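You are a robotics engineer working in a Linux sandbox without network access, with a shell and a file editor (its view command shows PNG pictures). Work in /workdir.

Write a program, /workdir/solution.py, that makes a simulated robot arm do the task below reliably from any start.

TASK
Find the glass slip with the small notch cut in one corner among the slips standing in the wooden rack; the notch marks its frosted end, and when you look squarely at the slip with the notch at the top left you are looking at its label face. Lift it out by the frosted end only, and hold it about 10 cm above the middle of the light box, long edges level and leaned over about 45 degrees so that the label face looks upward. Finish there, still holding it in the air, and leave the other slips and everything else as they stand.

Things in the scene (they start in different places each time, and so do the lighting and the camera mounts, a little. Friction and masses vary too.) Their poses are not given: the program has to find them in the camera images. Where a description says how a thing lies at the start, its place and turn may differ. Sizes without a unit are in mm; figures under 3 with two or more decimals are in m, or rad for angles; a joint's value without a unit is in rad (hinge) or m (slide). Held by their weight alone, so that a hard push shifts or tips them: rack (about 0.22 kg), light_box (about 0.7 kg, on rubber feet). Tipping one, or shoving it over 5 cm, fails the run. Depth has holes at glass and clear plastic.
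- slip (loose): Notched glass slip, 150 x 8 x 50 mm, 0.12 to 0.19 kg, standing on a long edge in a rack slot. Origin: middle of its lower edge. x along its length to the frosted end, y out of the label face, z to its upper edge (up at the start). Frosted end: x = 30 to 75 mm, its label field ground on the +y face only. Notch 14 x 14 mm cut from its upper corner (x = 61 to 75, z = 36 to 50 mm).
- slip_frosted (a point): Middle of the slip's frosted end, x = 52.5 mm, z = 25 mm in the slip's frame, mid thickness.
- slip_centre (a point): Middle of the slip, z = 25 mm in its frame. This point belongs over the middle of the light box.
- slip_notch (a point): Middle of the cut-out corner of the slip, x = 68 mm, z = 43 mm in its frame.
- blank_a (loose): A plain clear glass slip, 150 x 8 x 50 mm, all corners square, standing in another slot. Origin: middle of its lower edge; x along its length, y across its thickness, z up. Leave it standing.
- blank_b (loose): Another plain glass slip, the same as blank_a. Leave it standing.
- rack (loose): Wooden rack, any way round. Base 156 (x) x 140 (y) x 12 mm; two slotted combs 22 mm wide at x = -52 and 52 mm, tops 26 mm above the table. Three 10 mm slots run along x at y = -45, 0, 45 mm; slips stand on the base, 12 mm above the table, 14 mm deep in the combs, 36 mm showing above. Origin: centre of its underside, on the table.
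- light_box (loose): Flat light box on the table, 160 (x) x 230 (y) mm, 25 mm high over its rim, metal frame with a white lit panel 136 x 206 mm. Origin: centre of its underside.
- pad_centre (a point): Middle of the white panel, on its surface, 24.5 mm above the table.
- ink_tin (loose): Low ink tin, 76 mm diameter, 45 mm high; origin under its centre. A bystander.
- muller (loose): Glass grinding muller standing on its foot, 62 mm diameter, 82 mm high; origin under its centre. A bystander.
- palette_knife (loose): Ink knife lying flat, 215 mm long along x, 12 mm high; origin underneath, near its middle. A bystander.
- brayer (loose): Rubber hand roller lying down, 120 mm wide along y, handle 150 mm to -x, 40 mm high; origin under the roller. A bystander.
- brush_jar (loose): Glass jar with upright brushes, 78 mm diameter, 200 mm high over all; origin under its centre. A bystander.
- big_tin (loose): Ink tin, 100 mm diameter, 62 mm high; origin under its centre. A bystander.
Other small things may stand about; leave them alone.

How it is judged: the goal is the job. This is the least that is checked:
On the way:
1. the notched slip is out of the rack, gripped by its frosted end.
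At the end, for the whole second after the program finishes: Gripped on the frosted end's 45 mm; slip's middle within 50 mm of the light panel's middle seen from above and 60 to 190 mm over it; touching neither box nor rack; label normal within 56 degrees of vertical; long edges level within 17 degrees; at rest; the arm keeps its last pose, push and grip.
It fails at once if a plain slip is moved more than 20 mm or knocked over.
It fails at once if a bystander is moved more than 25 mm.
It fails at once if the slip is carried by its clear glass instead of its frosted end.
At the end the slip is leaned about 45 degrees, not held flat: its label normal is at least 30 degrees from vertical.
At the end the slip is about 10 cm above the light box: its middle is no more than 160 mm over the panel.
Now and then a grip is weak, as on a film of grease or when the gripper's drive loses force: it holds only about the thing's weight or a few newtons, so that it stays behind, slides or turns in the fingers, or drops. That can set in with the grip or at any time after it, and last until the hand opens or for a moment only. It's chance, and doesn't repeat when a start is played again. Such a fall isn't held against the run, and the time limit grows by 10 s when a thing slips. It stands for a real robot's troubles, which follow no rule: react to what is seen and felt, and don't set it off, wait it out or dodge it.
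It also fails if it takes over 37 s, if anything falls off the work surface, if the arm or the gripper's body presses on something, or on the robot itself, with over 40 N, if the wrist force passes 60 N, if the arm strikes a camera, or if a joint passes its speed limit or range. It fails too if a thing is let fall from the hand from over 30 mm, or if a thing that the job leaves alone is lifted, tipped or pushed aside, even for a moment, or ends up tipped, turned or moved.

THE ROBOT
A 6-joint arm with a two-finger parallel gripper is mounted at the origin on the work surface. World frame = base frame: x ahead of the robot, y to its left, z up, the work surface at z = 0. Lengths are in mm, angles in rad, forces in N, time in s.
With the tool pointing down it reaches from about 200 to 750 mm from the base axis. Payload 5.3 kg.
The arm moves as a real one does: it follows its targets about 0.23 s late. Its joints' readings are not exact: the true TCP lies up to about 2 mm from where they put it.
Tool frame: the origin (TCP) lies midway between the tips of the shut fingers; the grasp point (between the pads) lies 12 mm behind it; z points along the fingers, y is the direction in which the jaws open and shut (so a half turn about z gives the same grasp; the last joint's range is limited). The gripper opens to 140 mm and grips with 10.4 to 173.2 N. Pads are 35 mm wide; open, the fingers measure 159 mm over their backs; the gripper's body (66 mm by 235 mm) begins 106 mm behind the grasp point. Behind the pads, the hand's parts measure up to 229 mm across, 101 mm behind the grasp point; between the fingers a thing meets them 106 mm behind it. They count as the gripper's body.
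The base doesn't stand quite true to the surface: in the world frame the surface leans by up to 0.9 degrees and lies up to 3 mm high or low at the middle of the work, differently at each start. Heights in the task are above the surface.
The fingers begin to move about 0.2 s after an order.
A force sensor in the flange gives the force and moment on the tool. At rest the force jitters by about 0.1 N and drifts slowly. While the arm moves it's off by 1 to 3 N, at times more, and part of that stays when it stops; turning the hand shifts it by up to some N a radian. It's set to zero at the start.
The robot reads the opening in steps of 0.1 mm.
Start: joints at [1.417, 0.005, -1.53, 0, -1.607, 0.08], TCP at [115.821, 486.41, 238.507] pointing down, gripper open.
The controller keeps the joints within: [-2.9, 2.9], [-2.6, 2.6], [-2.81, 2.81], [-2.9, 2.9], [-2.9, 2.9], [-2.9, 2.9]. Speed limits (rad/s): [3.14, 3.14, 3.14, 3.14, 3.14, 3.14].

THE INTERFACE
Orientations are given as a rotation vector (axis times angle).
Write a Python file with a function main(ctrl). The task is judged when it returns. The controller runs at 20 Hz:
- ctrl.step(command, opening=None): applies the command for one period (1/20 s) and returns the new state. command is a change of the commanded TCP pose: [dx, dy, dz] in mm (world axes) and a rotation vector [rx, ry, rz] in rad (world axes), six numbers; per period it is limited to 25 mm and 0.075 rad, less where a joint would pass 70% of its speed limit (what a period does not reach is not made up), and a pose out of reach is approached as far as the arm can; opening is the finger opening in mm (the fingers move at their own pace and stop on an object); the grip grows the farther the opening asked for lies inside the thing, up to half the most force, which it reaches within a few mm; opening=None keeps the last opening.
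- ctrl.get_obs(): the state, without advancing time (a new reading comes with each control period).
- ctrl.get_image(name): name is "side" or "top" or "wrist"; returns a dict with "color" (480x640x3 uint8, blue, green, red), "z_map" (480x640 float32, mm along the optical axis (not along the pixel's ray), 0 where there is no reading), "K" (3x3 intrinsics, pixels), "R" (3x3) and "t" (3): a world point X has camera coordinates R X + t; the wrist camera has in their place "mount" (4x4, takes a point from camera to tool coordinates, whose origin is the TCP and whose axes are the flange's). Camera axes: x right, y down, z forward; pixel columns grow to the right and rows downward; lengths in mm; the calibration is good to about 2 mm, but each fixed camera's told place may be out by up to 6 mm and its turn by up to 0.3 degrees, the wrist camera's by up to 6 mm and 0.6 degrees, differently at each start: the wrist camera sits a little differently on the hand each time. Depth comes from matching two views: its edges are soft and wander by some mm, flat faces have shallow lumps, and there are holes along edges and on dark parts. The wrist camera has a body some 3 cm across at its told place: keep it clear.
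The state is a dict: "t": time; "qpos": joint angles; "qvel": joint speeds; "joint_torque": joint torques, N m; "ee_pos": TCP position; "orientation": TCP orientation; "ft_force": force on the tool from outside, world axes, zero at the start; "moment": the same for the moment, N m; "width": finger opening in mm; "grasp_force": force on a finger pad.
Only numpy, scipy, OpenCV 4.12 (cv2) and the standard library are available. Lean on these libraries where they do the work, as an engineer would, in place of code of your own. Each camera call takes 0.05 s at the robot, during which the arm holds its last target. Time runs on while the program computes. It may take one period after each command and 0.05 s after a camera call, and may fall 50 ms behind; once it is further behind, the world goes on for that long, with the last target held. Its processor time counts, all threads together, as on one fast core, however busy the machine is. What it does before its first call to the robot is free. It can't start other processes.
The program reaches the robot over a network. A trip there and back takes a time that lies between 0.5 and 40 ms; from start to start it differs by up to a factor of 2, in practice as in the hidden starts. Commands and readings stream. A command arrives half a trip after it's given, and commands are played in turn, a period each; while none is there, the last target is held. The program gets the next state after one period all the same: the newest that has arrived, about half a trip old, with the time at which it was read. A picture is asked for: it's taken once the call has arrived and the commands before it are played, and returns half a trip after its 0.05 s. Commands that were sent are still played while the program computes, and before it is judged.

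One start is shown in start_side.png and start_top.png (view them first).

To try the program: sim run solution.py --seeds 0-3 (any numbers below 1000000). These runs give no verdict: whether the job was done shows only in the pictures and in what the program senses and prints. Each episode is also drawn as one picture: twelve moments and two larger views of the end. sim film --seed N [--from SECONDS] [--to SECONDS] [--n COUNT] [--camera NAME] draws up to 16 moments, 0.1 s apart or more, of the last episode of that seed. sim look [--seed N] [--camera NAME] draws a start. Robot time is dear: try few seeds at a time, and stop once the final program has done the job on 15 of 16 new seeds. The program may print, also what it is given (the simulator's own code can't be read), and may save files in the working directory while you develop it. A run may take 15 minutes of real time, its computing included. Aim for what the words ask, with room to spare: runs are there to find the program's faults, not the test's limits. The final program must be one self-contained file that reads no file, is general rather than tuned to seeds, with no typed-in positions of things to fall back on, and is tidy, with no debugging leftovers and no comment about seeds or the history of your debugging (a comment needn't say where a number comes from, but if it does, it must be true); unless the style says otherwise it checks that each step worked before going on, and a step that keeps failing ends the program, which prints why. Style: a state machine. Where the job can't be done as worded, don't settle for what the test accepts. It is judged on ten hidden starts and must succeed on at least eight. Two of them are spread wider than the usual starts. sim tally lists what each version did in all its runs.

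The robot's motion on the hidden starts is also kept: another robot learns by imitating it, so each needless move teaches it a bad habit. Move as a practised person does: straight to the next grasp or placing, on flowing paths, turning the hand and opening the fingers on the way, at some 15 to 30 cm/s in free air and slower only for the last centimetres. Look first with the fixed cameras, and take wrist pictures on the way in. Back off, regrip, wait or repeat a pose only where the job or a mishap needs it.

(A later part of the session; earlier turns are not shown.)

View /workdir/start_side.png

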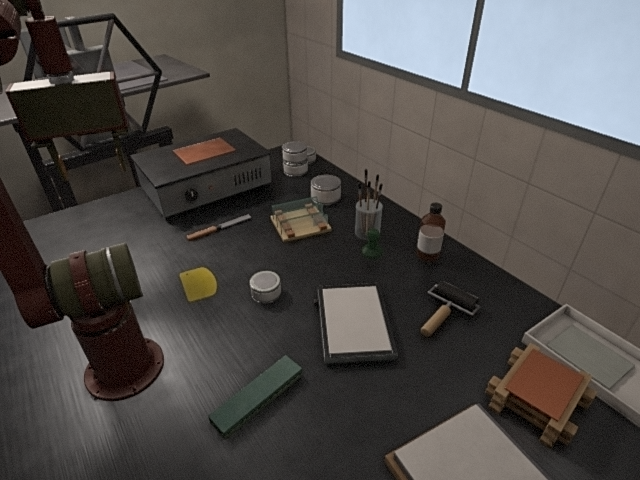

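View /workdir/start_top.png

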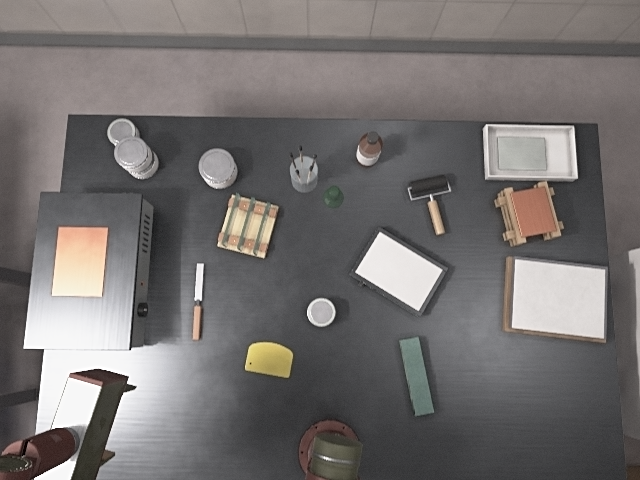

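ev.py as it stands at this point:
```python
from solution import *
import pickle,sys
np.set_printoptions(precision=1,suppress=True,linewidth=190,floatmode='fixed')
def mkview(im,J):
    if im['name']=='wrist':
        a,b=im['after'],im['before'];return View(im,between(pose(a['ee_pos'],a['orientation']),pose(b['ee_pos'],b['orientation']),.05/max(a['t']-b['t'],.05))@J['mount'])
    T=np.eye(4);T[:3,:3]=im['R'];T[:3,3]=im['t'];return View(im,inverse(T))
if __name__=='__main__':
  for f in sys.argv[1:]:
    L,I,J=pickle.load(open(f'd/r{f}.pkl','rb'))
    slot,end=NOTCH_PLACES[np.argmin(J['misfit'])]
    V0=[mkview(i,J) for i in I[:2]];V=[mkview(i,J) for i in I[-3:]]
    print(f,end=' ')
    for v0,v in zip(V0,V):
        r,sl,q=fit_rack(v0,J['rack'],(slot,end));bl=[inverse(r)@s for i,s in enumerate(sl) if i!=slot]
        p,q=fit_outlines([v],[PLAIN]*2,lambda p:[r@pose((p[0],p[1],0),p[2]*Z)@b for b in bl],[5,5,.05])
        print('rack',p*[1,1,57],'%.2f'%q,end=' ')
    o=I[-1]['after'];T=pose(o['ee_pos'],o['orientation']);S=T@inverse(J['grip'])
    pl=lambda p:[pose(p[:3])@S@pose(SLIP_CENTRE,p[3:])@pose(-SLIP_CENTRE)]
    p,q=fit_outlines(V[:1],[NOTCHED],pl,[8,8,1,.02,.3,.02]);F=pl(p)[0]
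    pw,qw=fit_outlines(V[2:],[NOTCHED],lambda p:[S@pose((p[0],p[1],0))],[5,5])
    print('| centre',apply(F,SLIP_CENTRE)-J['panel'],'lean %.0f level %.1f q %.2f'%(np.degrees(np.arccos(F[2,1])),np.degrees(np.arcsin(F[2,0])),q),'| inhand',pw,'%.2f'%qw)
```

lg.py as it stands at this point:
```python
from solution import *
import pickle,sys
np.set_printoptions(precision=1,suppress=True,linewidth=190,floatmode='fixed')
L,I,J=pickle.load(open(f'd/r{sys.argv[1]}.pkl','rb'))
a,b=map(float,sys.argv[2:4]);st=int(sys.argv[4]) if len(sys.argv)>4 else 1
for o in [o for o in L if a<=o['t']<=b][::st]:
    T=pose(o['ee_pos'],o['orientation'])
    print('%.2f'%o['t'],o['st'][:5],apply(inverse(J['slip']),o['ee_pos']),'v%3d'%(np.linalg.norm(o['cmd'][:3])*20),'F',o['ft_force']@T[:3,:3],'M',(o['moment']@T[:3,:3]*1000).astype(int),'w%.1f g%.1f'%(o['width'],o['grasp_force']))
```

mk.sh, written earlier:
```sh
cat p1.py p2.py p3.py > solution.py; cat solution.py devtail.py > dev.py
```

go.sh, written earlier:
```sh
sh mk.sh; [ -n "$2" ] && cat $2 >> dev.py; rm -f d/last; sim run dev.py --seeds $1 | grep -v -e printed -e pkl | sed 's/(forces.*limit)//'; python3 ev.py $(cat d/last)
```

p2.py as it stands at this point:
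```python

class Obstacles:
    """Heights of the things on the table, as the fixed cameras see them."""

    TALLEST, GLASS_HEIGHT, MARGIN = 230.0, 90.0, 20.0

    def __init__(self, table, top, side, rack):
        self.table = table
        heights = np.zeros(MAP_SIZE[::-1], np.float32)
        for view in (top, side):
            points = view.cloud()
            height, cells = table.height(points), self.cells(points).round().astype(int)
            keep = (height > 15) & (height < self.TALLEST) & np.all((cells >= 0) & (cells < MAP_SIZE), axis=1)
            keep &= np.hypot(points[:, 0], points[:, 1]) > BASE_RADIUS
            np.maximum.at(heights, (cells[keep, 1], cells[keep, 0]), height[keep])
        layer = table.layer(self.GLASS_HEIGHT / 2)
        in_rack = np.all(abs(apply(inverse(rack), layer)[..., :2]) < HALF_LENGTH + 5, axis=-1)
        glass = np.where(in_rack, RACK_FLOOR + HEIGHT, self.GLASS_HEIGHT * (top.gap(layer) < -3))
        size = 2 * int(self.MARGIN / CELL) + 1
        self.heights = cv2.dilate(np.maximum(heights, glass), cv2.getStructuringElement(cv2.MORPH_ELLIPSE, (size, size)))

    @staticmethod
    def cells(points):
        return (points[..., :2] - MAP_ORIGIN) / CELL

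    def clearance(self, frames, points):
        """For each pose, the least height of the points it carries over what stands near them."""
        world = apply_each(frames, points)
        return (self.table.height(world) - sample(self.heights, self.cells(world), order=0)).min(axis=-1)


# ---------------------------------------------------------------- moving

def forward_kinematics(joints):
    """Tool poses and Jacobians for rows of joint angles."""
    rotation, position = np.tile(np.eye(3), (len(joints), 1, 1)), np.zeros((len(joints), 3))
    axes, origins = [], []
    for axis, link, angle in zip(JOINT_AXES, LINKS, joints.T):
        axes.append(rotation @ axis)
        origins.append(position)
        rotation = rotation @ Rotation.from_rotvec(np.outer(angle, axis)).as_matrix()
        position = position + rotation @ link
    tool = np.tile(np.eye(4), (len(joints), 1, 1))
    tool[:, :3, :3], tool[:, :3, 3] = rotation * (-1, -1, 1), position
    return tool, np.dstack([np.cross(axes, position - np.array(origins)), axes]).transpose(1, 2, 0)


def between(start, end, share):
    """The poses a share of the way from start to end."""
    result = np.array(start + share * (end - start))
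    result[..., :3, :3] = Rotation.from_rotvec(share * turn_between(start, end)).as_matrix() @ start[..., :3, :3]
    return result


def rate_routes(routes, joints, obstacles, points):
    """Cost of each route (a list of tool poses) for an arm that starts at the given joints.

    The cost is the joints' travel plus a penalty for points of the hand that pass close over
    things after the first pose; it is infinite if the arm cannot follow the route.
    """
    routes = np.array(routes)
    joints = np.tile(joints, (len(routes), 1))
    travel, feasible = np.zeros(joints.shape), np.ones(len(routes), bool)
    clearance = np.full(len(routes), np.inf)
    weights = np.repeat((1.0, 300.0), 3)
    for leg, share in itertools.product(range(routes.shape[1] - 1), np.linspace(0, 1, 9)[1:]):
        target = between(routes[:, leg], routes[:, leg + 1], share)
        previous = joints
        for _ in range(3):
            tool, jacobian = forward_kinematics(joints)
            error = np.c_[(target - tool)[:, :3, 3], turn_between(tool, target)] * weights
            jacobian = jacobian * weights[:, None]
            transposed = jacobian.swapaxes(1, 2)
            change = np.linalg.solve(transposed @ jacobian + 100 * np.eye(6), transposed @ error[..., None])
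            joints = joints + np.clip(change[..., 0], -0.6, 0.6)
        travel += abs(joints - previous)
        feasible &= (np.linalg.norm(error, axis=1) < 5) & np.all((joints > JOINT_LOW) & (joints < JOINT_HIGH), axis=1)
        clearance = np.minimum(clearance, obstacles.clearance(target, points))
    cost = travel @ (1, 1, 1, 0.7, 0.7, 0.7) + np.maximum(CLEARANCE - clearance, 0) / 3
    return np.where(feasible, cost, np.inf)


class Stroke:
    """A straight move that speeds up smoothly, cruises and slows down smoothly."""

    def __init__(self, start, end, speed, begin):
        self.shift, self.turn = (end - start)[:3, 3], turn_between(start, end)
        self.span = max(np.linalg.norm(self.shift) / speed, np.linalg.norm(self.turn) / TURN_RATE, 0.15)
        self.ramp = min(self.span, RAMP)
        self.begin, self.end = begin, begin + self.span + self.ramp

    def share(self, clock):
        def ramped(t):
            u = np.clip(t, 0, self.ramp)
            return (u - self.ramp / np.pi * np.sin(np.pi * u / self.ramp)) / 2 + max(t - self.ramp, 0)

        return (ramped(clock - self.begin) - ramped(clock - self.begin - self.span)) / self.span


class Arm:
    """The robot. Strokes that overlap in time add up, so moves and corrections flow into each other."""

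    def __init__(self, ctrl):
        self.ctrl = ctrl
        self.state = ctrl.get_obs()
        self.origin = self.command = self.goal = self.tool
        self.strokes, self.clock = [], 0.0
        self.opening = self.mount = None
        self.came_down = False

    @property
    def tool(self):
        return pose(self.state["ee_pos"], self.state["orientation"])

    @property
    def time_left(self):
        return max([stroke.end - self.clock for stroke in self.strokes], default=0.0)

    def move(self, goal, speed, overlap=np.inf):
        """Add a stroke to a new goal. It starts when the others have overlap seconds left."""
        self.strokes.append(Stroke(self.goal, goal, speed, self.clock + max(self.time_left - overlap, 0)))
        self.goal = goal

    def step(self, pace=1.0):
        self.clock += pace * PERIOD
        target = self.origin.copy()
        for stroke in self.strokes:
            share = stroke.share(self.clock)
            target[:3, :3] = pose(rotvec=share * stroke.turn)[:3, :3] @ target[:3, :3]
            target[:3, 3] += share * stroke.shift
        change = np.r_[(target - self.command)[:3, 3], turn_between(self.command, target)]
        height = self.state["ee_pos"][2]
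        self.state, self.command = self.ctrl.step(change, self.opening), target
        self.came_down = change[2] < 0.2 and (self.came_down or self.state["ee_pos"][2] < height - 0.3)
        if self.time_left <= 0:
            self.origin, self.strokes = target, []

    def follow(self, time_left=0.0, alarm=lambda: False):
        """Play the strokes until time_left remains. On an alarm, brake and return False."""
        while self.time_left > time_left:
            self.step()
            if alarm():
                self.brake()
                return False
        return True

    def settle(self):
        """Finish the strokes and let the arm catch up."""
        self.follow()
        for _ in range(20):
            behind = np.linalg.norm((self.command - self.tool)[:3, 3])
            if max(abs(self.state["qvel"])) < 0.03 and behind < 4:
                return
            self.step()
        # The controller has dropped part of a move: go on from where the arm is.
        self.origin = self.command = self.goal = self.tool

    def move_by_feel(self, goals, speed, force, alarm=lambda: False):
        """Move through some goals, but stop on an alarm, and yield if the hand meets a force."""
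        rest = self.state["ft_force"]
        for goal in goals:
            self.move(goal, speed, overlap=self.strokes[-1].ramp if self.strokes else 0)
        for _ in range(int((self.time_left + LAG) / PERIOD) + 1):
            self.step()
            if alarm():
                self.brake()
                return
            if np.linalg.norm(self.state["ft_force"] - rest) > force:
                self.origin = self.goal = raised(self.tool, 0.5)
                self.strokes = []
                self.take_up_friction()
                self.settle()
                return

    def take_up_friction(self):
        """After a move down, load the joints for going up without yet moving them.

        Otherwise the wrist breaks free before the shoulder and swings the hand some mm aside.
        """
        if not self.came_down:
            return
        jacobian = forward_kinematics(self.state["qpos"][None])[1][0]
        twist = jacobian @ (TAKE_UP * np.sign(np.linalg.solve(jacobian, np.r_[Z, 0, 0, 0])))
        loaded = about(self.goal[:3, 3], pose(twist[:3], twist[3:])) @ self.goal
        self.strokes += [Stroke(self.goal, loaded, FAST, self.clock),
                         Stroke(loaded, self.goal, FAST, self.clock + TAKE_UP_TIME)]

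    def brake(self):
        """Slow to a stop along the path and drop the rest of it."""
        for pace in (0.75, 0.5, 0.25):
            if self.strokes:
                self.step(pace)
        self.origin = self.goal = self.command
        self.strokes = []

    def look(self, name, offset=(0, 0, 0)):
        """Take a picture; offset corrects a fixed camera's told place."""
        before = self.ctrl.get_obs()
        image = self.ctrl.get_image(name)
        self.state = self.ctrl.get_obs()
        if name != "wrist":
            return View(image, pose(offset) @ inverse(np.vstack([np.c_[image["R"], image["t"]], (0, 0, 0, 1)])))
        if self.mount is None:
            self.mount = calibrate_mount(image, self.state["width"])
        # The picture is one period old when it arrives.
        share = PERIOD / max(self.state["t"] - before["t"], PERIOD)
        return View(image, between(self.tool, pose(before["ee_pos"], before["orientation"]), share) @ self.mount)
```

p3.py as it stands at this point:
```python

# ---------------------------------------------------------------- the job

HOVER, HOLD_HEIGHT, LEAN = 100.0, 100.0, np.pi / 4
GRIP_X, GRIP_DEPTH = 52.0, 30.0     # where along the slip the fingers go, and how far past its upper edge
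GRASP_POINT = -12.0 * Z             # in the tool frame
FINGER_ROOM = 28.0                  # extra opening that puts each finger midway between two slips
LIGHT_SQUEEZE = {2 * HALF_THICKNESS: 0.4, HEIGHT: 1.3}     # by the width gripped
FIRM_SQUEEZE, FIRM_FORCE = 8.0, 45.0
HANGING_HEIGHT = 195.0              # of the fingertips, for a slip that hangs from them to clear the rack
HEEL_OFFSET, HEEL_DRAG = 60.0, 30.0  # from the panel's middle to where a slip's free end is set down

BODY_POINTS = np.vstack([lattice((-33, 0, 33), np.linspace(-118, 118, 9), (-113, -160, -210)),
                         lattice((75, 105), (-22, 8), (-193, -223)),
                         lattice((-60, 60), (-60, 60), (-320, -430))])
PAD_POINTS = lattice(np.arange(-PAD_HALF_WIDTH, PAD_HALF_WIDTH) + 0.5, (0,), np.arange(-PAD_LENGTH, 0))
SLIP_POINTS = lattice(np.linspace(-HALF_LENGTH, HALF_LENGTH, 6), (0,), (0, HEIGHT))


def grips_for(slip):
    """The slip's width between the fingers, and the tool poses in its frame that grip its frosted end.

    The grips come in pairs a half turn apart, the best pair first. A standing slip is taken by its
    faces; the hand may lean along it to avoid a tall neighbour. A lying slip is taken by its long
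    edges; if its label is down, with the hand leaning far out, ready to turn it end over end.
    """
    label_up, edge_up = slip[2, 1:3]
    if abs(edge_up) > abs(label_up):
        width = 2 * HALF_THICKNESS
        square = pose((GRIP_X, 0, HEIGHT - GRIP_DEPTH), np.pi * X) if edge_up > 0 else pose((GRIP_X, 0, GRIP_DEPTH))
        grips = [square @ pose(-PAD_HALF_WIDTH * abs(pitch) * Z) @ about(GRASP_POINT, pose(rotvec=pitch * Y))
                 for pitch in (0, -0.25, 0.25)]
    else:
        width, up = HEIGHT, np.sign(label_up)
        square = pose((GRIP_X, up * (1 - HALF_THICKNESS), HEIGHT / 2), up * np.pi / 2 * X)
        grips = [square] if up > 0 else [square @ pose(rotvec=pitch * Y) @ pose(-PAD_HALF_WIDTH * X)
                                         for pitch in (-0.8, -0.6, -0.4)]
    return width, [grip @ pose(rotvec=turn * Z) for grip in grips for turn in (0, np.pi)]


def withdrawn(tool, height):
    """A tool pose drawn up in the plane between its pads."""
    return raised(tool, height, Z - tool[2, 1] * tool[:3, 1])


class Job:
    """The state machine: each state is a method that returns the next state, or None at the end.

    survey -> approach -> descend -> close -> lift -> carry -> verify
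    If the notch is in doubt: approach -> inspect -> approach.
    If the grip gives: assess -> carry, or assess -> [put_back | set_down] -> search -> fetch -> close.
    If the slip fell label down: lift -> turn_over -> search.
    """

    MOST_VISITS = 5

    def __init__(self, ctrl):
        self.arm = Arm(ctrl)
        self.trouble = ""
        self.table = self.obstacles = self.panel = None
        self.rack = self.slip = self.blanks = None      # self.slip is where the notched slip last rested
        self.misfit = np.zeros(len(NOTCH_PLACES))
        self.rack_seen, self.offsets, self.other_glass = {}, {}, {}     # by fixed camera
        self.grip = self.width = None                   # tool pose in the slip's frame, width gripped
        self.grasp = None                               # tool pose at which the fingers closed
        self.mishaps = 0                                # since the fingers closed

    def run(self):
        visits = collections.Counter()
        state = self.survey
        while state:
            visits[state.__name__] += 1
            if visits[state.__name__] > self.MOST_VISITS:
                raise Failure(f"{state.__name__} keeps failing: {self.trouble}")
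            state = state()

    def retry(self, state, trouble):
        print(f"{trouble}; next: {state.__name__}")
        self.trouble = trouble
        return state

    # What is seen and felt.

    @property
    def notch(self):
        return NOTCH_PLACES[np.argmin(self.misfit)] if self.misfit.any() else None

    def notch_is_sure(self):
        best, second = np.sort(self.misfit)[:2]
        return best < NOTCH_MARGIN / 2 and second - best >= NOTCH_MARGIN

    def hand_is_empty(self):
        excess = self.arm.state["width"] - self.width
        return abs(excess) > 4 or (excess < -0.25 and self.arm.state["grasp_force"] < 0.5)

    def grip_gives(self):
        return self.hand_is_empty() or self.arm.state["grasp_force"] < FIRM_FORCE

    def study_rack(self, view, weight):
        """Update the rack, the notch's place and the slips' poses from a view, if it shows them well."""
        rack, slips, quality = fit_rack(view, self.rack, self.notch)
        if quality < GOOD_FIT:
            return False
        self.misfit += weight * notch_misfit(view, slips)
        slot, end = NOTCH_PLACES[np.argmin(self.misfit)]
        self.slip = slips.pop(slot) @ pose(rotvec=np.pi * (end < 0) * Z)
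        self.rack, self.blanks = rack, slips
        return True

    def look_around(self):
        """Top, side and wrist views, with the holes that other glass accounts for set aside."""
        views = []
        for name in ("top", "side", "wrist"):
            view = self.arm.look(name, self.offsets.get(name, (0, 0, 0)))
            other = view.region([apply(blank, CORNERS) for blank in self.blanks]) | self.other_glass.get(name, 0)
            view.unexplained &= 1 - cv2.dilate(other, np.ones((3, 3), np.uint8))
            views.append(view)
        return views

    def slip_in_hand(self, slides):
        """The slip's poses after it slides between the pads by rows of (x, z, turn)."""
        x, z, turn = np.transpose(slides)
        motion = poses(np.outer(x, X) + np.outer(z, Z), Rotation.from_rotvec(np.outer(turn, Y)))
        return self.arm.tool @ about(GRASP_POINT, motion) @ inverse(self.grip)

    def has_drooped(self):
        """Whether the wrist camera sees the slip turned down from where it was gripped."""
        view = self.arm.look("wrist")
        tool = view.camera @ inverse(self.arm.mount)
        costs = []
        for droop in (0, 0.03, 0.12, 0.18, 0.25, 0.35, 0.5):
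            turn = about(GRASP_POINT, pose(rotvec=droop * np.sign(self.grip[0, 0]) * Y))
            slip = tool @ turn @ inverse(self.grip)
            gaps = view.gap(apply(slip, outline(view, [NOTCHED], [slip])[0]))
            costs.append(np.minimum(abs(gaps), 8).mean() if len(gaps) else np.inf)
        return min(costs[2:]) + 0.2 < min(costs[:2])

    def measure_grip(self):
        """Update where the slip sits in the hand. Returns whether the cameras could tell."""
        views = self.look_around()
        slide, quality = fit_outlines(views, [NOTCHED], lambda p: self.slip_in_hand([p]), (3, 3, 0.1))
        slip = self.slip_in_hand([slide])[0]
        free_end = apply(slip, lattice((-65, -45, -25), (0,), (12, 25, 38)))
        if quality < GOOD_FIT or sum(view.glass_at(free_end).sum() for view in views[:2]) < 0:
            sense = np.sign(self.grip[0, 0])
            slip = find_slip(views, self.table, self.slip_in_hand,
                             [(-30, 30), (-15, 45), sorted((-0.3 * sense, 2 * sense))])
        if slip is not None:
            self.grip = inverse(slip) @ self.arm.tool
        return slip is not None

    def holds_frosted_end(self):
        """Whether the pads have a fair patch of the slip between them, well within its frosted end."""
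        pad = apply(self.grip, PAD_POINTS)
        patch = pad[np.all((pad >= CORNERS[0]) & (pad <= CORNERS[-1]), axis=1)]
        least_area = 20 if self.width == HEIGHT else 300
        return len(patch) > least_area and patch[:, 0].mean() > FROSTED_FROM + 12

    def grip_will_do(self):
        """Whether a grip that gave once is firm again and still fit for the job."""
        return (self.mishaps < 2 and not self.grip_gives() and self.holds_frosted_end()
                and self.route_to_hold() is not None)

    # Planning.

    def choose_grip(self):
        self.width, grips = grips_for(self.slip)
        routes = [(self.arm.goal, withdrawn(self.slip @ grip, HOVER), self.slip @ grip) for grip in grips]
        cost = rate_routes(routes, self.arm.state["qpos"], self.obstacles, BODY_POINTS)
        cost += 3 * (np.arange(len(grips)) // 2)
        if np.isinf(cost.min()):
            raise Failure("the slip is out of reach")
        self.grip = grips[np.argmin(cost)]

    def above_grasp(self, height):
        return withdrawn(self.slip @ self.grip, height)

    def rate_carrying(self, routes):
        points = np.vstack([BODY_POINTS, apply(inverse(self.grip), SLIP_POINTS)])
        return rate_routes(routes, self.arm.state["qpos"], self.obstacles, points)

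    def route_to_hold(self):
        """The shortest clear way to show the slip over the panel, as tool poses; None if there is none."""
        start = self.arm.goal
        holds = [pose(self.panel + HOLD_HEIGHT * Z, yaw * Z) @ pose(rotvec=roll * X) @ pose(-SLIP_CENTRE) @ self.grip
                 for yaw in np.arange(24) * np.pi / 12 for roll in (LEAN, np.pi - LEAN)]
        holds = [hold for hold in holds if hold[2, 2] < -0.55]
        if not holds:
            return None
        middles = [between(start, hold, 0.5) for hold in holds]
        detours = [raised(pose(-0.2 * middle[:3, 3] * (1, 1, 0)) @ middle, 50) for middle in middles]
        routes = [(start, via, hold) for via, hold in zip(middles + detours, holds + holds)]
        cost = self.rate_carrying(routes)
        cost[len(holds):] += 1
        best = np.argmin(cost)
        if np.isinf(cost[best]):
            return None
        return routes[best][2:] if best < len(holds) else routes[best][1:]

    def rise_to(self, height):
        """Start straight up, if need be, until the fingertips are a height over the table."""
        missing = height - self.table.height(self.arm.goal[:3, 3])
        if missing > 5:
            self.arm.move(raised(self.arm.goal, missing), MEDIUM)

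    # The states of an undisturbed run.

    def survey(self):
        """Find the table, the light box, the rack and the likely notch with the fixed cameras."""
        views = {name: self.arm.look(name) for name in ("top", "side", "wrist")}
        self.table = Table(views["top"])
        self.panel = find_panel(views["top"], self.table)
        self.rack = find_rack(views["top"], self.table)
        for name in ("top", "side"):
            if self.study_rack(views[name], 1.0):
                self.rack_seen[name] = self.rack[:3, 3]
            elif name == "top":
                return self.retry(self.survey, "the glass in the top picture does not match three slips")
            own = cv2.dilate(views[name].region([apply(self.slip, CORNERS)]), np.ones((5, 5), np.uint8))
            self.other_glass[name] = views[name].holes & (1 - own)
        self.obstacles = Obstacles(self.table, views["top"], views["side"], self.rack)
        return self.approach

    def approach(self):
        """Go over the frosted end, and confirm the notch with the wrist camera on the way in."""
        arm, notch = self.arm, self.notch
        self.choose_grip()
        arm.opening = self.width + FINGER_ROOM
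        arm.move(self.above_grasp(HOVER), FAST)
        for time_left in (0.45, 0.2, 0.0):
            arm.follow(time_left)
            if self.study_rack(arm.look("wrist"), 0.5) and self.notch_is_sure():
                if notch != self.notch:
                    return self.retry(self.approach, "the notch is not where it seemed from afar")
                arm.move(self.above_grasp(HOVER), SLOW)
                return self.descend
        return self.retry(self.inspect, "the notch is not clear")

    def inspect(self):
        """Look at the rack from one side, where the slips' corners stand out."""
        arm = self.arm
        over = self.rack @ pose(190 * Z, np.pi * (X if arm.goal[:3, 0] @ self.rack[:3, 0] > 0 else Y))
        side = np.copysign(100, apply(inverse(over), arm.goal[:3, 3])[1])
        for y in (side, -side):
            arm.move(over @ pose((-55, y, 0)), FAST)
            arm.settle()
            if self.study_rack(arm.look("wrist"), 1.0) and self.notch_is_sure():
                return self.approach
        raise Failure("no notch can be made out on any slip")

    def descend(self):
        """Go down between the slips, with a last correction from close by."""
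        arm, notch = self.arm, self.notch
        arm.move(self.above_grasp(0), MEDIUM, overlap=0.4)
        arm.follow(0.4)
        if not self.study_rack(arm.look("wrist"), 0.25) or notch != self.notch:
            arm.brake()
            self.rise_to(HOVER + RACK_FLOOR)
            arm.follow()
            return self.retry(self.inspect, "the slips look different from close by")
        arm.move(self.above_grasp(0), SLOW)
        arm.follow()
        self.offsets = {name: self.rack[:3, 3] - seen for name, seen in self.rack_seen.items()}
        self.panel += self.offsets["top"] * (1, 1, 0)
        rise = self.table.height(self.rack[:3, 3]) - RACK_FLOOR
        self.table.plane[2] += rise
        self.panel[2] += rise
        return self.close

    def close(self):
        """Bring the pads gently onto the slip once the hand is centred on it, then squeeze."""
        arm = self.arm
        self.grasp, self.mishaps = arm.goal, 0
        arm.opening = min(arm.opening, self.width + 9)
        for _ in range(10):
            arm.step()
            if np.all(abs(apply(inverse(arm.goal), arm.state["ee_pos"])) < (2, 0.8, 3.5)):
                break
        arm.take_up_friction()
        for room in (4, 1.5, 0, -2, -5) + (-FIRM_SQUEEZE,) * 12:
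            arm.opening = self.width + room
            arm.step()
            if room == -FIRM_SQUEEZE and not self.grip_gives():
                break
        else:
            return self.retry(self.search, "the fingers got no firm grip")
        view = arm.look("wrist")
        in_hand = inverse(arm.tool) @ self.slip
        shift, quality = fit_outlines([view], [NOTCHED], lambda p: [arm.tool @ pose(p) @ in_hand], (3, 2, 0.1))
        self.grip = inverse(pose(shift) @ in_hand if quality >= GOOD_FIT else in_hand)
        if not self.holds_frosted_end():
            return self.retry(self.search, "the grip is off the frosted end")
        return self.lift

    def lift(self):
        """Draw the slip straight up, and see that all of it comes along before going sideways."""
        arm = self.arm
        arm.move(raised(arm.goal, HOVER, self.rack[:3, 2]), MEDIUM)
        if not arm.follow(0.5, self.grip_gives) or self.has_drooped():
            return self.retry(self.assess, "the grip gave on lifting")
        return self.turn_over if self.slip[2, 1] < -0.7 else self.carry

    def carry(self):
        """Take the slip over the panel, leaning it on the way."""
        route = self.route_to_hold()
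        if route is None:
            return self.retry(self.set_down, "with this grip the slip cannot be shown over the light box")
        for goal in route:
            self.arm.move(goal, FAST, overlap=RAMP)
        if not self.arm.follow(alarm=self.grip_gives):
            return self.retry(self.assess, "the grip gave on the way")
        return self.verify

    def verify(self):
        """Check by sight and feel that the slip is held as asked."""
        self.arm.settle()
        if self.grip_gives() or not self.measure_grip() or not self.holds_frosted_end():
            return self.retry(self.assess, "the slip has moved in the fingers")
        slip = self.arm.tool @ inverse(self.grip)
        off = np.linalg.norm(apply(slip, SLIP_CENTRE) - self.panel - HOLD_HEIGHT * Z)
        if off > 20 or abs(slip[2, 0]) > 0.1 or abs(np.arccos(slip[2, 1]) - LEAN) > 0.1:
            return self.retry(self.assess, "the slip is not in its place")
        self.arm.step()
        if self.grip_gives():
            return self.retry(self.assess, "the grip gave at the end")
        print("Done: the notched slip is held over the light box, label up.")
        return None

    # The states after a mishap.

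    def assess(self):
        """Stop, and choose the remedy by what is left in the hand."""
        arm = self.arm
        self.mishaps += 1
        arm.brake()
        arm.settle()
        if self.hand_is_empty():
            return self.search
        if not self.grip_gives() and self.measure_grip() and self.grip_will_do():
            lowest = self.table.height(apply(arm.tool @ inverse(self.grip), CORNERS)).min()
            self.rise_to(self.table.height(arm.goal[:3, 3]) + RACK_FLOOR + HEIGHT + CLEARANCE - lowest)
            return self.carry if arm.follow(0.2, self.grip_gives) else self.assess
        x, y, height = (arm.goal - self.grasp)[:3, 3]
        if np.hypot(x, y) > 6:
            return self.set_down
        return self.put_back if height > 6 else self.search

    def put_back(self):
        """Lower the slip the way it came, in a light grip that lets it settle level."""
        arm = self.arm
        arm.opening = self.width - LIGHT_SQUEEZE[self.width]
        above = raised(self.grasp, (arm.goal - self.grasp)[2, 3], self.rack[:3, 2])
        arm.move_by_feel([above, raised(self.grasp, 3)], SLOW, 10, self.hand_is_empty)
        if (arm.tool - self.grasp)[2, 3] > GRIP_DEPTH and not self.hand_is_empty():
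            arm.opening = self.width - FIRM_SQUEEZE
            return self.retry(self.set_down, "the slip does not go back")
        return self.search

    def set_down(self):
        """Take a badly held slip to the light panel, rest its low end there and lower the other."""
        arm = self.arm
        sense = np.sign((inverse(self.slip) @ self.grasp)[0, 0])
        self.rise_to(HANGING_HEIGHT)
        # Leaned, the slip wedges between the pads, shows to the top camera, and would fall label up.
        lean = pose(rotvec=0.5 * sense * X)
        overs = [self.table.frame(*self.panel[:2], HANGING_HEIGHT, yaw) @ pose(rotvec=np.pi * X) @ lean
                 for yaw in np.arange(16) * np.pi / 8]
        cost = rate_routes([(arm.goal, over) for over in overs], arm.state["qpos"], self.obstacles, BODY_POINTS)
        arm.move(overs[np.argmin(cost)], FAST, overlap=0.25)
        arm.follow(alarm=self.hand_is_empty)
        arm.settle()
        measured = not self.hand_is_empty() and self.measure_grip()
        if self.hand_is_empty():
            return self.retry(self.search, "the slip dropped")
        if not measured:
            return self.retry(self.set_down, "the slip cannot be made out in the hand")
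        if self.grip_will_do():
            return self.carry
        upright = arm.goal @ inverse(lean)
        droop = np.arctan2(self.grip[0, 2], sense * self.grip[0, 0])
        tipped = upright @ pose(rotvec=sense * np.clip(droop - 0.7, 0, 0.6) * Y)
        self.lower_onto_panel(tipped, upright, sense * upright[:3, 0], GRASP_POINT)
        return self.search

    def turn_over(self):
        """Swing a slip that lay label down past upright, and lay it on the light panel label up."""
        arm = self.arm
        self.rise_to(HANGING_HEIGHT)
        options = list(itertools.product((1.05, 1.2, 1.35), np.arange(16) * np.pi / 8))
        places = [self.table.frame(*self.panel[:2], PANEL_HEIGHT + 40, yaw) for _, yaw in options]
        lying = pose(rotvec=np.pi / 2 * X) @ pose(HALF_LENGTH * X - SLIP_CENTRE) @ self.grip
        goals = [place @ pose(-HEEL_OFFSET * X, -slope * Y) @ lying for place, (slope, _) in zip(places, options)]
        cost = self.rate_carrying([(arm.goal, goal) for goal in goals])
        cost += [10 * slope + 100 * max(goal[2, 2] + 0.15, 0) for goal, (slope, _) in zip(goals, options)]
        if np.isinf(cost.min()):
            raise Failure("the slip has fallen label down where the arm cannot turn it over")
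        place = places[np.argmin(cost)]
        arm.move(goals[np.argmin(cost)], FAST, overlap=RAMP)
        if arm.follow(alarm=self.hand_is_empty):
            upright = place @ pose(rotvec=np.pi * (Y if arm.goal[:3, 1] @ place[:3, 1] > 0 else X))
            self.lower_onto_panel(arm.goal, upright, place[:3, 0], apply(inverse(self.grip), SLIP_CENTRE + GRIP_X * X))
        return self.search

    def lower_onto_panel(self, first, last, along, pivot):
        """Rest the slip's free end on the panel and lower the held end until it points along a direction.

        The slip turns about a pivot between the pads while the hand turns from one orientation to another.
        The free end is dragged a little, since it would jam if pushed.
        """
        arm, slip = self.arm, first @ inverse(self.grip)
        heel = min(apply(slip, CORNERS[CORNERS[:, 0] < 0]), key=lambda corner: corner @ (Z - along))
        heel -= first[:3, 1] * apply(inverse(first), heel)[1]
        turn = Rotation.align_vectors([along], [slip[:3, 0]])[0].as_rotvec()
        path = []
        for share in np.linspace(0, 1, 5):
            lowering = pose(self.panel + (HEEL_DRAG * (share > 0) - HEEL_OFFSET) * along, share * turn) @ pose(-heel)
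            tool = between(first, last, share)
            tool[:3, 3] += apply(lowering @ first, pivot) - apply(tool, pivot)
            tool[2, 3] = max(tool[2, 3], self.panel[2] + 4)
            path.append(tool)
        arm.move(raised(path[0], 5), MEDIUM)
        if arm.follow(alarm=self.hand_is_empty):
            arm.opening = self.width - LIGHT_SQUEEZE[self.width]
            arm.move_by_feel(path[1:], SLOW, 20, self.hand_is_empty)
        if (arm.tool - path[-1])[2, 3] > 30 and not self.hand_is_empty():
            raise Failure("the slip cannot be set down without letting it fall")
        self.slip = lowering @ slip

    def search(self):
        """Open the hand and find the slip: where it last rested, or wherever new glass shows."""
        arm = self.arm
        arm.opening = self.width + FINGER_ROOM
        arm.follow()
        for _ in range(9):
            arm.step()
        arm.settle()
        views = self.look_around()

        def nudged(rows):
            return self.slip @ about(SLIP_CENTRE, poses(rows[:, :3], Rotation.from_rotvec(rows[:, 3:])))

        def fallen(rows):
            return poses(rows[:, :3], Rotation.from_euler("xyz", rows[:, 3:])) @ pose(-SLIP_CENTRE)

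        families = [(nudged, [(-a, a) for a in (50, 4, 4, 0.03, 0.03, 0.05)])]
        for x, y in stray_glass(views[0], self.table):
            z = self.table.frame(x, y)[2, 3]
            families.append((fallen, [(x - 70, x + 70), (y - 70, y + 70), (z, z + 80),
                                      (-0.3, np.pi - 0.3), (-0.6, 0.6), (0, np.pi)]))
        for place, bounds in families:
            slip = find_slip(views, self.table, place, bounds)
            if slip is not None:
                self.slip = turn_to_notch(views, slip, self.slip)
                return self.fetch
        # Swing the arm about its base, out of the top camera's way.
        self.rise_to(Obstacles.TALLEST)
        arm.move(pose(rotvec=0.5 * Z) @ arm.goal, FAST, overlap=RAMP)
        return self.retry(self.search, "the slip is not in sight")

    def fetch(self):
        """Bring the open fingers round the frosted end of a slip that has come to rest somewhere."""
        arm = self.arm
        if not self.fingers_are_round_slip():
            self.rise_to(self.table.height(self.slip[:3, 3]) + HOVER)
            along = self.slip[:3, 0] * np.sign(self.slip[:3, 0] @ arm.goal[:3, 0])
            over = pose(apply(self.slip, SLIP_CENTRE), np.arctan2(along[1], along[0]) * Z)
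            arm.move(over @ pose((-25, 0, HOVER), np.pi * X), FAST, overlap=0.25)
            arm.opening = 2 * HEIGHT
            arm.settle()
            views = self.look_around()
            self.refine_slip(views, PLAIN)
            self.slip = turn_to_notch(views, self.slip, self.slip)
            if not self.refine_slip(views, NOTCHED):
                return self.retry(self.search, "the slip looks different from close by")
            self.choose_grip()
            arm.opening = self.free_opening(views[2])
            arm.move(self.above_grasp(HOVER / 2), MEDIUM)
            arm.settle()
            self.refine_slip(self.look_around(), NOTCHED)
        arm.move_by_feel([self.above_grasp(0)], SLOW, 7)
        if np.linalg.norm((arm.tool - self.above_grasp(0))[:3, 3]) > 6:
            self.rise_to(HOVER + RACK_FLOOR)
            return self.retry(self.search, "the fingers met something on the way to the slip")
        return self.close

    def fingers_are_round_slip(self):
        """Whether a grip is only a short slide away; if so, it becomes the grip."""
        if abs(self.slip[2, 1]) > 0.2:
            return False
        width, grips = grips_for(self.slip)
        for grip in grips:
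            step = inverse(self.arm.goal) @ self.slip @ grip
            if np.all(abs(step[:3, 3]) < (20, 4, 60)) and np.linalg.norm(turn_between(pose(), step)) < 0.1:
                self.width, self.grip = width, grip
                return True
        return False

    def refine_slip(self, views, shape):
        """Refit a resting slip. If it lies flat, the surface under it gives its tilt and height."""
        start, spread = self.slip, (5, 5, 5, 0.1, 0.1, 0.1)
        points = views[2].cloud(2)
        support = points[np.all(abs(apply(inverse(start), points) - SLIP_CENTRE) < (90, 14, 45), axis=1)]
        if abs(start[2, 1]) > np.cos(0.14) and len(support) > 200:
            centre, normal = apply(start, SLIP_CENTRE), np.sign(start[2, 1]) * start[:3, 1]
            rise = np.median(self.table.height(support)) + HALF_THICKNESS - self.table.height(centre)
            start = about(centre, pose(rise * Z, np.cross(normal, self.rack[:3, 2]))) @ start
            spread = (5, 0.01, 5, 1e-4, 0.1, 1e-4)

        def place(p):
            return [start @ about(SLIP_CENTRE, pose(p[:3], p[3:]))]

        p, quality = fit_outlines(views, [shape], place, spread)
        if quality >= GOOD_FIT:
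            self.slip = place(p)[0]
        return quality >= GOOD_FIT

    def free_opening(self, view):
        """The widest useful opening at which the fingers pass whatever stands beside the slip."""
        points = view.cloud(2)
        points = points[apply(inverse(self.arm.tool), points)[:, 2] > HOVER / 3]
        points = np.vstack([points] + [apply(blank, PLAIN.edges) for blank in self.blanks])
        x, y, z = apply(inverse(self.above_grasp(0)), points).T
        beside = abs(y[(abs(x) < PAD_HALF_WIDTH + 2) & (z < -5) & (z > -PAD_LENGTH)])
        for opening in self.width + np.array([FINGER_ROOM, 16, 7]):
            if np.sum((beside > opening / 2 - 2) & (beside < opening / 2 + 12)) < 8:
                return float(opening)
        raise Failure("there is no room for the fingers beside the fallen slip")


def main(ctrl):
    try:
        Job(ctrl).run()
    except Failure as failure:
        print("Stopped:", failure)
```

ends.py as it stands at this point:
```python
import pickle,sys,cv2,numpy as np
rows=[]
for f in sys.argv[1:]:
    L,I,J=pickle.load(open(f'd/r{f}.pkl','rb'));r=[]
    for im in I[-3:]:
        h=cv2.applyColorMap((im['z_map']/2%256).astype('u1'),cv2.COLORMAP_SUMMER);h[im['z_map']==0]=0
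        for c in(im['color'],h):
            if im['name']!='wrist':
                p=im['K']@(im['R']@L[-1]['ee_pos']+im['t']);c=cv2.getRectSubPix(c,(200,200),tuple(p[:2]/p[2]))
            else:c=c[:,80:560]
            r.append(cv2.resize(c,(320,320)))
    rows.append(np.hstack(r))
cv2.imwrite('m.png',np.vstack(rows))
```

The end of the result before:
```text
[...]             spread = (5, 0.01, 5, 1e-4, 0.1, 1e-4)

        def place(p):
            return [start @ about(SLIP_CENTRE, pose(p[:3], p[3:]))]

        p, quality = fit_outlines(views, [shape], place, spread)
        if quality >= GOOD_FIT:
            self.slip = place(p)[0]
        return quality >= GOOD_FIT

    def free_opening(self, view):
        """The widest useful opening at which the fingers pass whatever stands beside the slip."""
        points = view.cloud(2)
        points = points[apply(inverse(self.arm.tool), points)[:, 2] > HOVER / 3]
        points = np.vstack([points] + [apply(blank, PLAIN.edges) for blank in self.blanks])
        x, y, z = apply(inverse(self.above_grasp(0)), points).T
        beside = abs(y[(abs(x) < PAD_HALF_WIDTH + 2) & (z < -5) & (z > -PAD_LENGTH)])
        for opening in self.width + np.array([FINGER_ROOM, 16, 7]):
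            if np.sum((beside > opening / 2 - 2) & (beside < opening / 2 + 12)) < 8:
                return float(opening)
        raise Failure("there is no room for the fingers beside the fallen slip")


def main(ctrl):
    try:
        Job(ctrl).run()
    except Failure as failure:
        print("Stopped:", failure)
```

```bash
cd /workdir; python3 - <<'E'
s=open('p2.py').read()
s=s.replace("top, side, rack):","top, side, rack, tool):").replace('''> BASE_RADIUS
''','''> BASE_RADIUS
            keep &= np.any(abs(apply(inverse(tool), points)) > (70, 130, 50), axis=1)
''').replace("as the fixed cameras see them.","as the fixed cameras see them, less the robot itself.")
open('p2.py','w').write(s)
s=open('p3.py').read()
s=s.replace('views["side"], self.rack)','views["side"], self.rack, self.arm.tool)').replace("FROSTED_FROM + 12","FROSTED_FROM + 16")
s=s.replace('''HEEL_OFFSET, HEEL_DRAG = 60.0, 30.0  # from the panel's middle to where a slip's free end is set down
''','''HEEL_OFFSET = 60.0                  # from the panel's middle to where a slip's free end is set down
HEEL_DRAG = 30.0                    # how far that end is then drawn along
''')
s=s.replace('''        self.offsets = {name:''','''        # The close view of the rack also shows how far the fixed cameras are out.
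        self.offsets = {name:''')
open('p3.py','w').write(s)
E
sh mk.sh; cat > t5.py <<'E'
from ev import *
out=[]
for f in (52043,55240,31223,33826):
    L,I,J=pickle.load(open(f'd/r{f}.pkl','rb'));top,side=[mkview(i,J) for i in I[:2]];o=I[0]['before']
    ob=Obstacles(Table(top),top,side,J['rack'],pose(o['ee_pos'],o['orientation']))
    P=np.array([pose(o['ee_pos'],o['orientation']) for o in L if o['st']=='approach'])
    print(f,ob.clearance(P,lattice((-18,18),(-30,30),(0,)))[::4])
    c=cv2.applyColorMap(ob.heights.astype('u1'),cv2.COLORMAP_TURBO)
    for o in L:cv2.circle(c,tuple(ob.cells(o['ee_pos']).astype(int)),0,(255,255,255))
    out.append(cv2.resize(c,None,fx=1.8,fy=1.8,interpolation=0))
cv2.imwrite('m.png',np.hstack(out))
E
python3 t5.py; cat > h.py <<'E'
_sv=Job.survey
def survey(self):
    n=_sv(self);k=int(np.argmin(self.misfit));slot,end=self.notch;self.misfit[:]=0;self.misfit[k^1]=-4
    self.slip=self.slip@pose(rotvec=np.pi*Z);print('TRUE',k,end=' ');return n
Job.survey=survey
E
sh go.sh 103,108,109,119 h.py
```

View /workdir/m.png

```text
52043 [ 52.5  52.5  51.0  55.4 218.4 207.9 198.4 190.8 176.5 104.0  93.7]
55240 [193.5 193.5 212.2 192.7 181.0 161.6]
31223 [228.2 228.2 221.0 216.1 230.5 223.3 215.7 208.1 200.6 194.1 151.2 125.9 116.0 163.5  94.7  87.9]
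33826 [ 53.5  53.5 188.4 171.7 220.3 213.7 206.9 200.1 193.5 189.0 150.9 122.1 111.2 128.5 154.2 148.1]
seed 103: ran (8.95 s, 0.29 s of it while the program computed)
  peaks : {'wrist_N': 3.24, 'joint_speed': 0.2}
    survey@0.0 q1.00 4 [-4  3] q0.95 4 [-4  4] TRUE 4 approach@0.2 q0.93 4 [ 0 23] the notch is not where it seemed from afar; next: approach
    approach@2.2 q1.00 4 [-83  62] descend@2.5 q0.96 4 [-135  116] close@3.7 q1.00 lift@4.3 carry@5.0 verify@7.0 q0.92 Done: the notched slip is held over the light box, label up.
    
    end 7.4 q [ 0.27  0.19 -1.92 -0.77 -1.37  0.57] w 7.638000000000001 f 86.6
seed 108: ran (11.37 s, 0.3 s of it while the program computed)
  peaks : {'wrist_N': 3.17, 'joint_speed': 0.29}
    survey@0.0 q1.00 2 [0 0] q0.90 1 [-24  25] TRUE 1 approach@0.2 q0.96 1 [0 0] q0.96 1 [0 0] q0.96 1 [-27  38] the notch is not where it seemed from afar; next: approach
    approach@3.9 q0.95 1 [-53  77] descend@4.3 q0.94 1 [-61  77] close@5.6 q1.00 lift@6.2 carry@6.8 verify@9.3 q1.00 Done: the notched slip is held over the light box, label up.
    
    end 9.9 q [-0.1   0.27 -1.65  0.85 -1.03  0.04] w 7.638000000000001 f 86.6
seed 109: ran (9.99 s, 0.3 s of it while the program computed)
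  peaks : {'wrist_N': 3.75, 'joint_speed': 0.33}
    survey@0.0 q1.00 2 [-2  0] q0.95 2 [-2  5] TRUE 2 approach@0.2 q0.90 2 [-23  74] the notch is not where it seemed from afar; next: approach
    approach@3.3 q0.97 2 [-114   74] descend@3.7 q0.95 2 [-159  110] close@4.9 q1.00 lift@5.5 carry@6.2 verify@7.9 q0.97 Done: the notched slip is held over the light box, label up.
    
    end 8.5 q [ 0.9   0.18 -1.92 -0.82 -1.28  0.46] w 7.638000000000001 f 86.6
seed 119: ran (9.97 s, 0.3 s of it while the program computed)
  peaks : {'wrist_N': 3.83, 'joint_speed': 0.31}
    survey@0.0 q1.00 5 [-4  2] q1.00 5 [-4  6] TRUE 5 approach@0.2 q0.96 1 [0 0] q0.96 1 [0 0] q0.91 5 [-20  43] the notch is not where it seemed from afar; next: approach
    approach@3.2 q0.96 5 [-62 100] descend@3.7 q0.97 5 [-73 100] close@4.8 q1.00 lift@5.4 carry@6.1 verify@7.9 q0.93 Done: the notched slip is held over the light box, label up.
    
    end 8.5 q [-0.51 -0.52 -2.41  0.36 -0.51  1.07] w 7.772 f 86.6
seed 103 drawn, picture: /workdir/pics/film_73_103.png
seed 108 drawn, picture: /workdir/pics/film_73_108.png
seed 109 drawn, picture: /workdir/pics/film_73_109.png
seed 119 drawn, picture: /workdir/pics/film_73_119.png
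4 run
48350 rack [ 0.3  0.1 -0.3] 1.00 rack [-0.1  0.2 -0.1] 1.00 | centre [  0.9  12.2 102.0] lean 46 level -0.3 q 1.00 | inhand [-0.3 -0.2] 1.00
4783 rack [-0.2 -0.5 -0.4] 1.00 rack [-0.1 -0.3 -0.0] 0.92 | centre [ -2.3 -11.0 102.1] lean 45 level 1.3 q 1.00 | inhand [ 0.1 -0.2] 0.98
30828 rack [-0.1 -0.0  0.0] 1.00 rack [-0.1 -0.0 -0.0] 0.92 | centre [ -2.5  -5.5 101.0] lean 46 level -0.6 q 1.00 | inhand [ 0.0 -0.0] 0.93
65020 rack [ 0.1  0.3 -0.1] 1.00 rack [-0.1  0.6 -0.4] 1.00 | centre [ -3.2   6.7 102.8] lean 45 level 0.4 q 1.00 | inhand [0.2 0.2] 1.00
```

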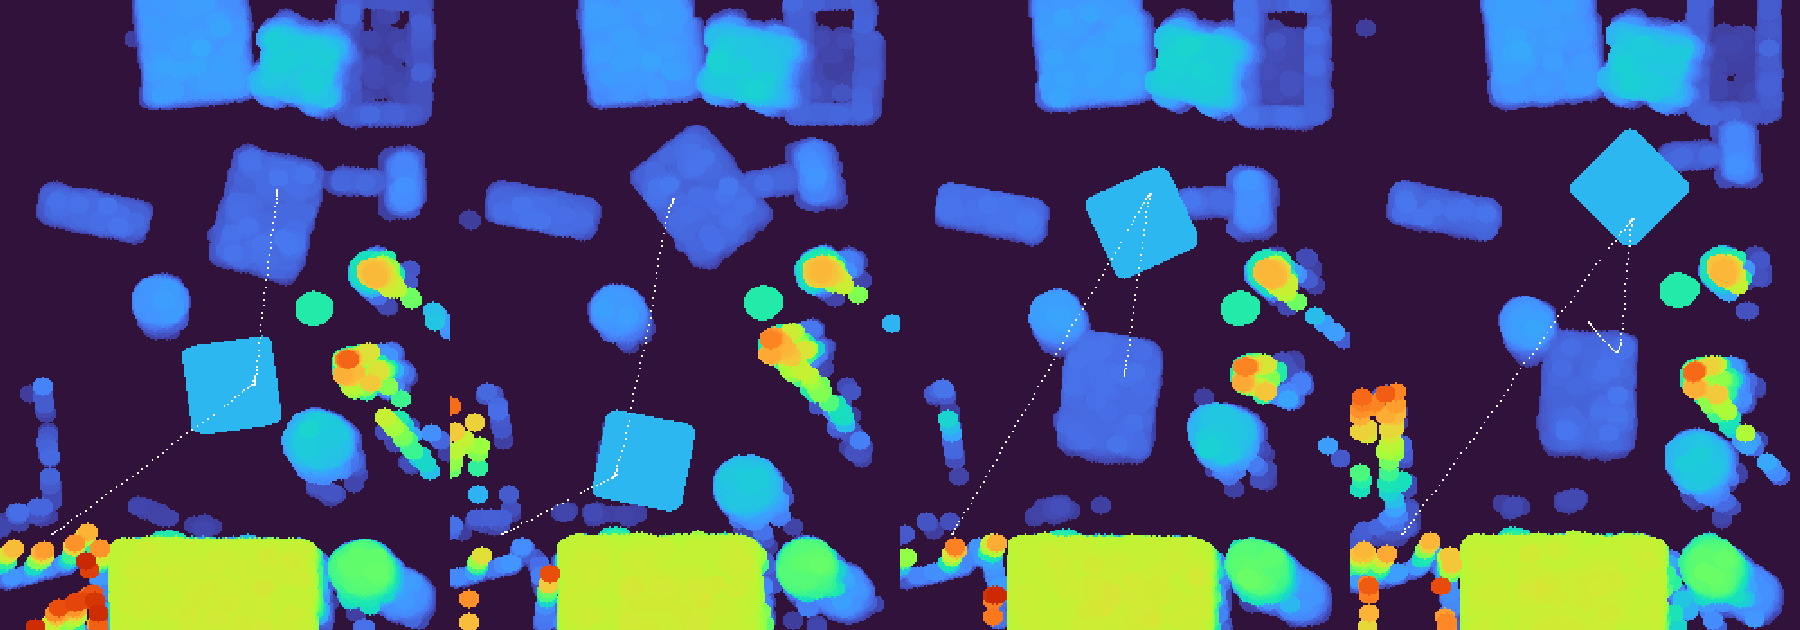

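```bash
cd /workdir; for f in 48350 4783 30828 65020; do python3 lg.py $f 5 10 | awk '{print $2,$(NF-1),$NF}' | uniq -c | tail -4 | tr '\n' ';'; echo; done
python3 - <<'E'
s=open('p3.py').read()
s=s.replace('''            own = cv2.dilate(views[name].region([apply(self.slip, CORNERS)]), np.ones((5, 5), np.uint8))
            self.other_glass[name] = views[name].holes & (1 - own)
''','''            slips = views[name].region([apply(slip, CORNERS) for slip in [self.slip] + self.blanks])
            self.other_glass[name] = views[name].holes & (1 - cv2.dilate(slips, np.ones((7, 7), np.uint8)))
''')
open('p3.py','w').write(s)
E
(cat hook.txt; cat <<'E'
FAULTS={37715:('carry',0.05,30,8),8949:('carry',0.25,30,8),52043:('lift',0.0,7.97,999),13653:('none',0,0,0)}
_s=Job.notch_is_sure;_i=Job.inspect
def inspect(self):
    self.insp=1;return _i(self)
Job.inspect=inspect
Job.notch_is_sure=lambda s:_s(s) and (hasattr(s,'insp') or int(abs(s.arm.ctrl.I[0]['t'][0])*1000)!=13653)
E
) > h.py; sh go.sh 7-10 h.py
```

```text
     40 carry w7.6 g86.6;      6 verif w7.6 g86.6;
      1 close w7.8 g63.3;     12 lift w7.6 g86.6;     35 carry w7.6 g86.6;      8 verif w7.6 g86.6;
      1 close w7.8 g66.8;     12 lift w7.6 g86.6;     50 carry w7.6 g86.6;      8 verif w7.6 g86.6;
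     12 lift w7.6 g86.6;     17 carry w7.6 g86.6;     19 carry w7.8 g86.6;      9 verif w7.8 g86.6;
seed 7: ran (19.61 s, 0.53 s of it while the program computed)
  peaks : {'wrist_N': 2.85, 'joint_speed': 0.4}
    survey@0.0 q1.00 3 [-5  2] q0.97 3 [-16  13] approach@0.2 q0.96 3 [-41  18] descend@3.1 q0.96 3 [-47  48] close@4.3 q1.00 lift@4.9 the grip gave on lifting; next: assess
    assess@5.2 put_back@5.5 search@6.2 q0.92 q0.98 fetch@6.8 close@7.6 q1.00 lift@8.1 carry@8.7 FAULT ('carry', 0.05, 30, 8) 8.79 the grip gave on the way; next: assess
    assess@9.2 search@9.6 q0.93 q0.94 fetch@10.2 q0.95 q0.96 q0.97 close@14.4 q1.00 lift@14.9 carry@15.6 verify@17.5 q1.00 Done: the notched slip is held over the light box, label up.
    
    end 18.1 q [ 0.01  0.05 -1.89  0.86 -0.94  0.1 ] w 7.638000000000001 f 86.6
seed 8: ran (36.52 s, 1.05 s of it while the program computed)
  peaks : {'wrist_N': 26.23, 'joint_speed': 0.43}
    survey@0.0 q1.00 3 [-2  1] q0.96 3 [-2 10] approach@0.2 q0.99 3 [-10  38] descend@3.4 q0.97 3 [-18  38] close@4.6 q1.00 lift@5.2 the grip gave on lifting; next: assess
    assess@5.5 put_back@5.7 search@6.5 q0.86 q0.86 fetch@7.1 close@7.8 q1.00 lift@8.6 carry@9.2 FAULT ('carry', 0.25, 30, 8) 9.48 the grip gave on the way; next: assess
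    assess@9.9 search@10.4 q0.25 q0.42 q0.74 q0.74 fetch@11.0 q0.73 q0.74 q0.88 close@15.7 the fingers got no firm grip; next: search
    search@16.6 q0.85 q0.85 fetch@17.2 q0.74 q0.77 q0.89 the fingers met something on the way to the slip; next: search
    search@22.9 q0.84 q0.84 fetch@24.2 q0.74 q0.77 q0.90 the fingers met something on the way to the slip; next: search
    search@29.3 q0.85 q0.85 fetch@30.6 q0.76 q0.78 q0.90 Stopped: dev cut
    
    end 35.0 q [-0.41  0.53 -1.34  0.48 -1.61  0.5 ] w 77.988 f 0.0
seed 9: ran (14.57 s, 1.46 s of it while the program computed)
  peaks : {'wrist_N': 4.32, 'joint_speed': 0.2}
    survey@0.0 q1.00 3 [-3  1] q0.95 3 [-20   1] approach@0.2 q0.94 3 [-130    3] descend@2.6 q0.98 3 [-142    3] close@3.7 q1.00 lift@4.3 FAULT ('lift', 0.0, 7.97, 999) 4.38 the grip gave on lifting; next: assess
    assess@4.8 put_back@5.1 search@6.1 q0.62 q0.64 q0.00 q0.00 q0.00 q0.00 the slip is not in sight; next: search
    search@6.8 q0.69 q0.69 q0.00 q0.00 q0.72 q0.71 fetch@10.6 q0.69 q0.71 Stopped: there is no room for the fingers beside the fallen slip
    
    end 13.1 q [ 0.39  0.06 -1.7  -0.   -1.38  0.54] w 99.964 f 0.0
seed 10: ran (11.63 s, 0.33 s of it while the program computed)
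  peaks : {'wrist_N': 3.28, 'joint_speed': 0.25}
    survey@0.0 q1.00 0 [-5  2] q1.00 0 [-21   6] approach@0.2 q0.95 0 [-99   6] q0.99 0 [-124    6] q0.97 0 [-133    6] the notch is not clear; next: inspect
    inspect@3.6 q0.93 0 [-223  108] approach@4.9 q0.93 0 [-261  117] descend@5.4 q0.96 0 [-267  117] close@6.6 q0.86 lift@7.2 carry@7.9 verify@9.6 q0.96 Done: the notched slip is held over the light box, label up.
    
    end 10.1 q [-0.28  0.36 -1.54  0.75 -1.53 -0.43] w 7.638000000000001 f 86.6
seed 7 drawn, picture: /workdir/pics/film_77_7.png
seed 8 drawn, picture: /workdir/pics/film_77_8.png
seed 9 drawn, picture: /workdir/pics/film_77_9.png
seed 10 drawn, picture: /workdir/pics/film_77_10.png
4 run
13653 rack [ 0.0  1.6 -0.5] 1.00 rack [0.9 0.9 0.5] 1.00 | centre [ -1.4  -2.7 101.5] lean 45 level 0.6 q 1.00 | inhand [0.2 0.1] 0.83
52043 rack [ 0.5 -1.3  0.9] 1.00 rack [-0.3 -0.8  0.1] 0.59 | centre [-80.3 383.6 107.2] lean 91 level -32.7 q 0.71 | inhand [25.0  3.4] 0.30
37715 rack [-0.0 -0.3  0.6] 1.00 rack [ 0.0 -0.6  0.2] 0.95 | centre [ -3.5  -2.3 100.5] lean 45 level 1.7 q 1.00 | inhand [0.1 0.1] 1.00
8949 rack [-0.3  0.1  3.0] 0.88 rack [-1.0  0.7  1.9] 0.80 | centre [  26.1 -270.6   11.4] lean 160 level 14.7 q 0.98 | inhand [3.9 4.2] 0.56
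```

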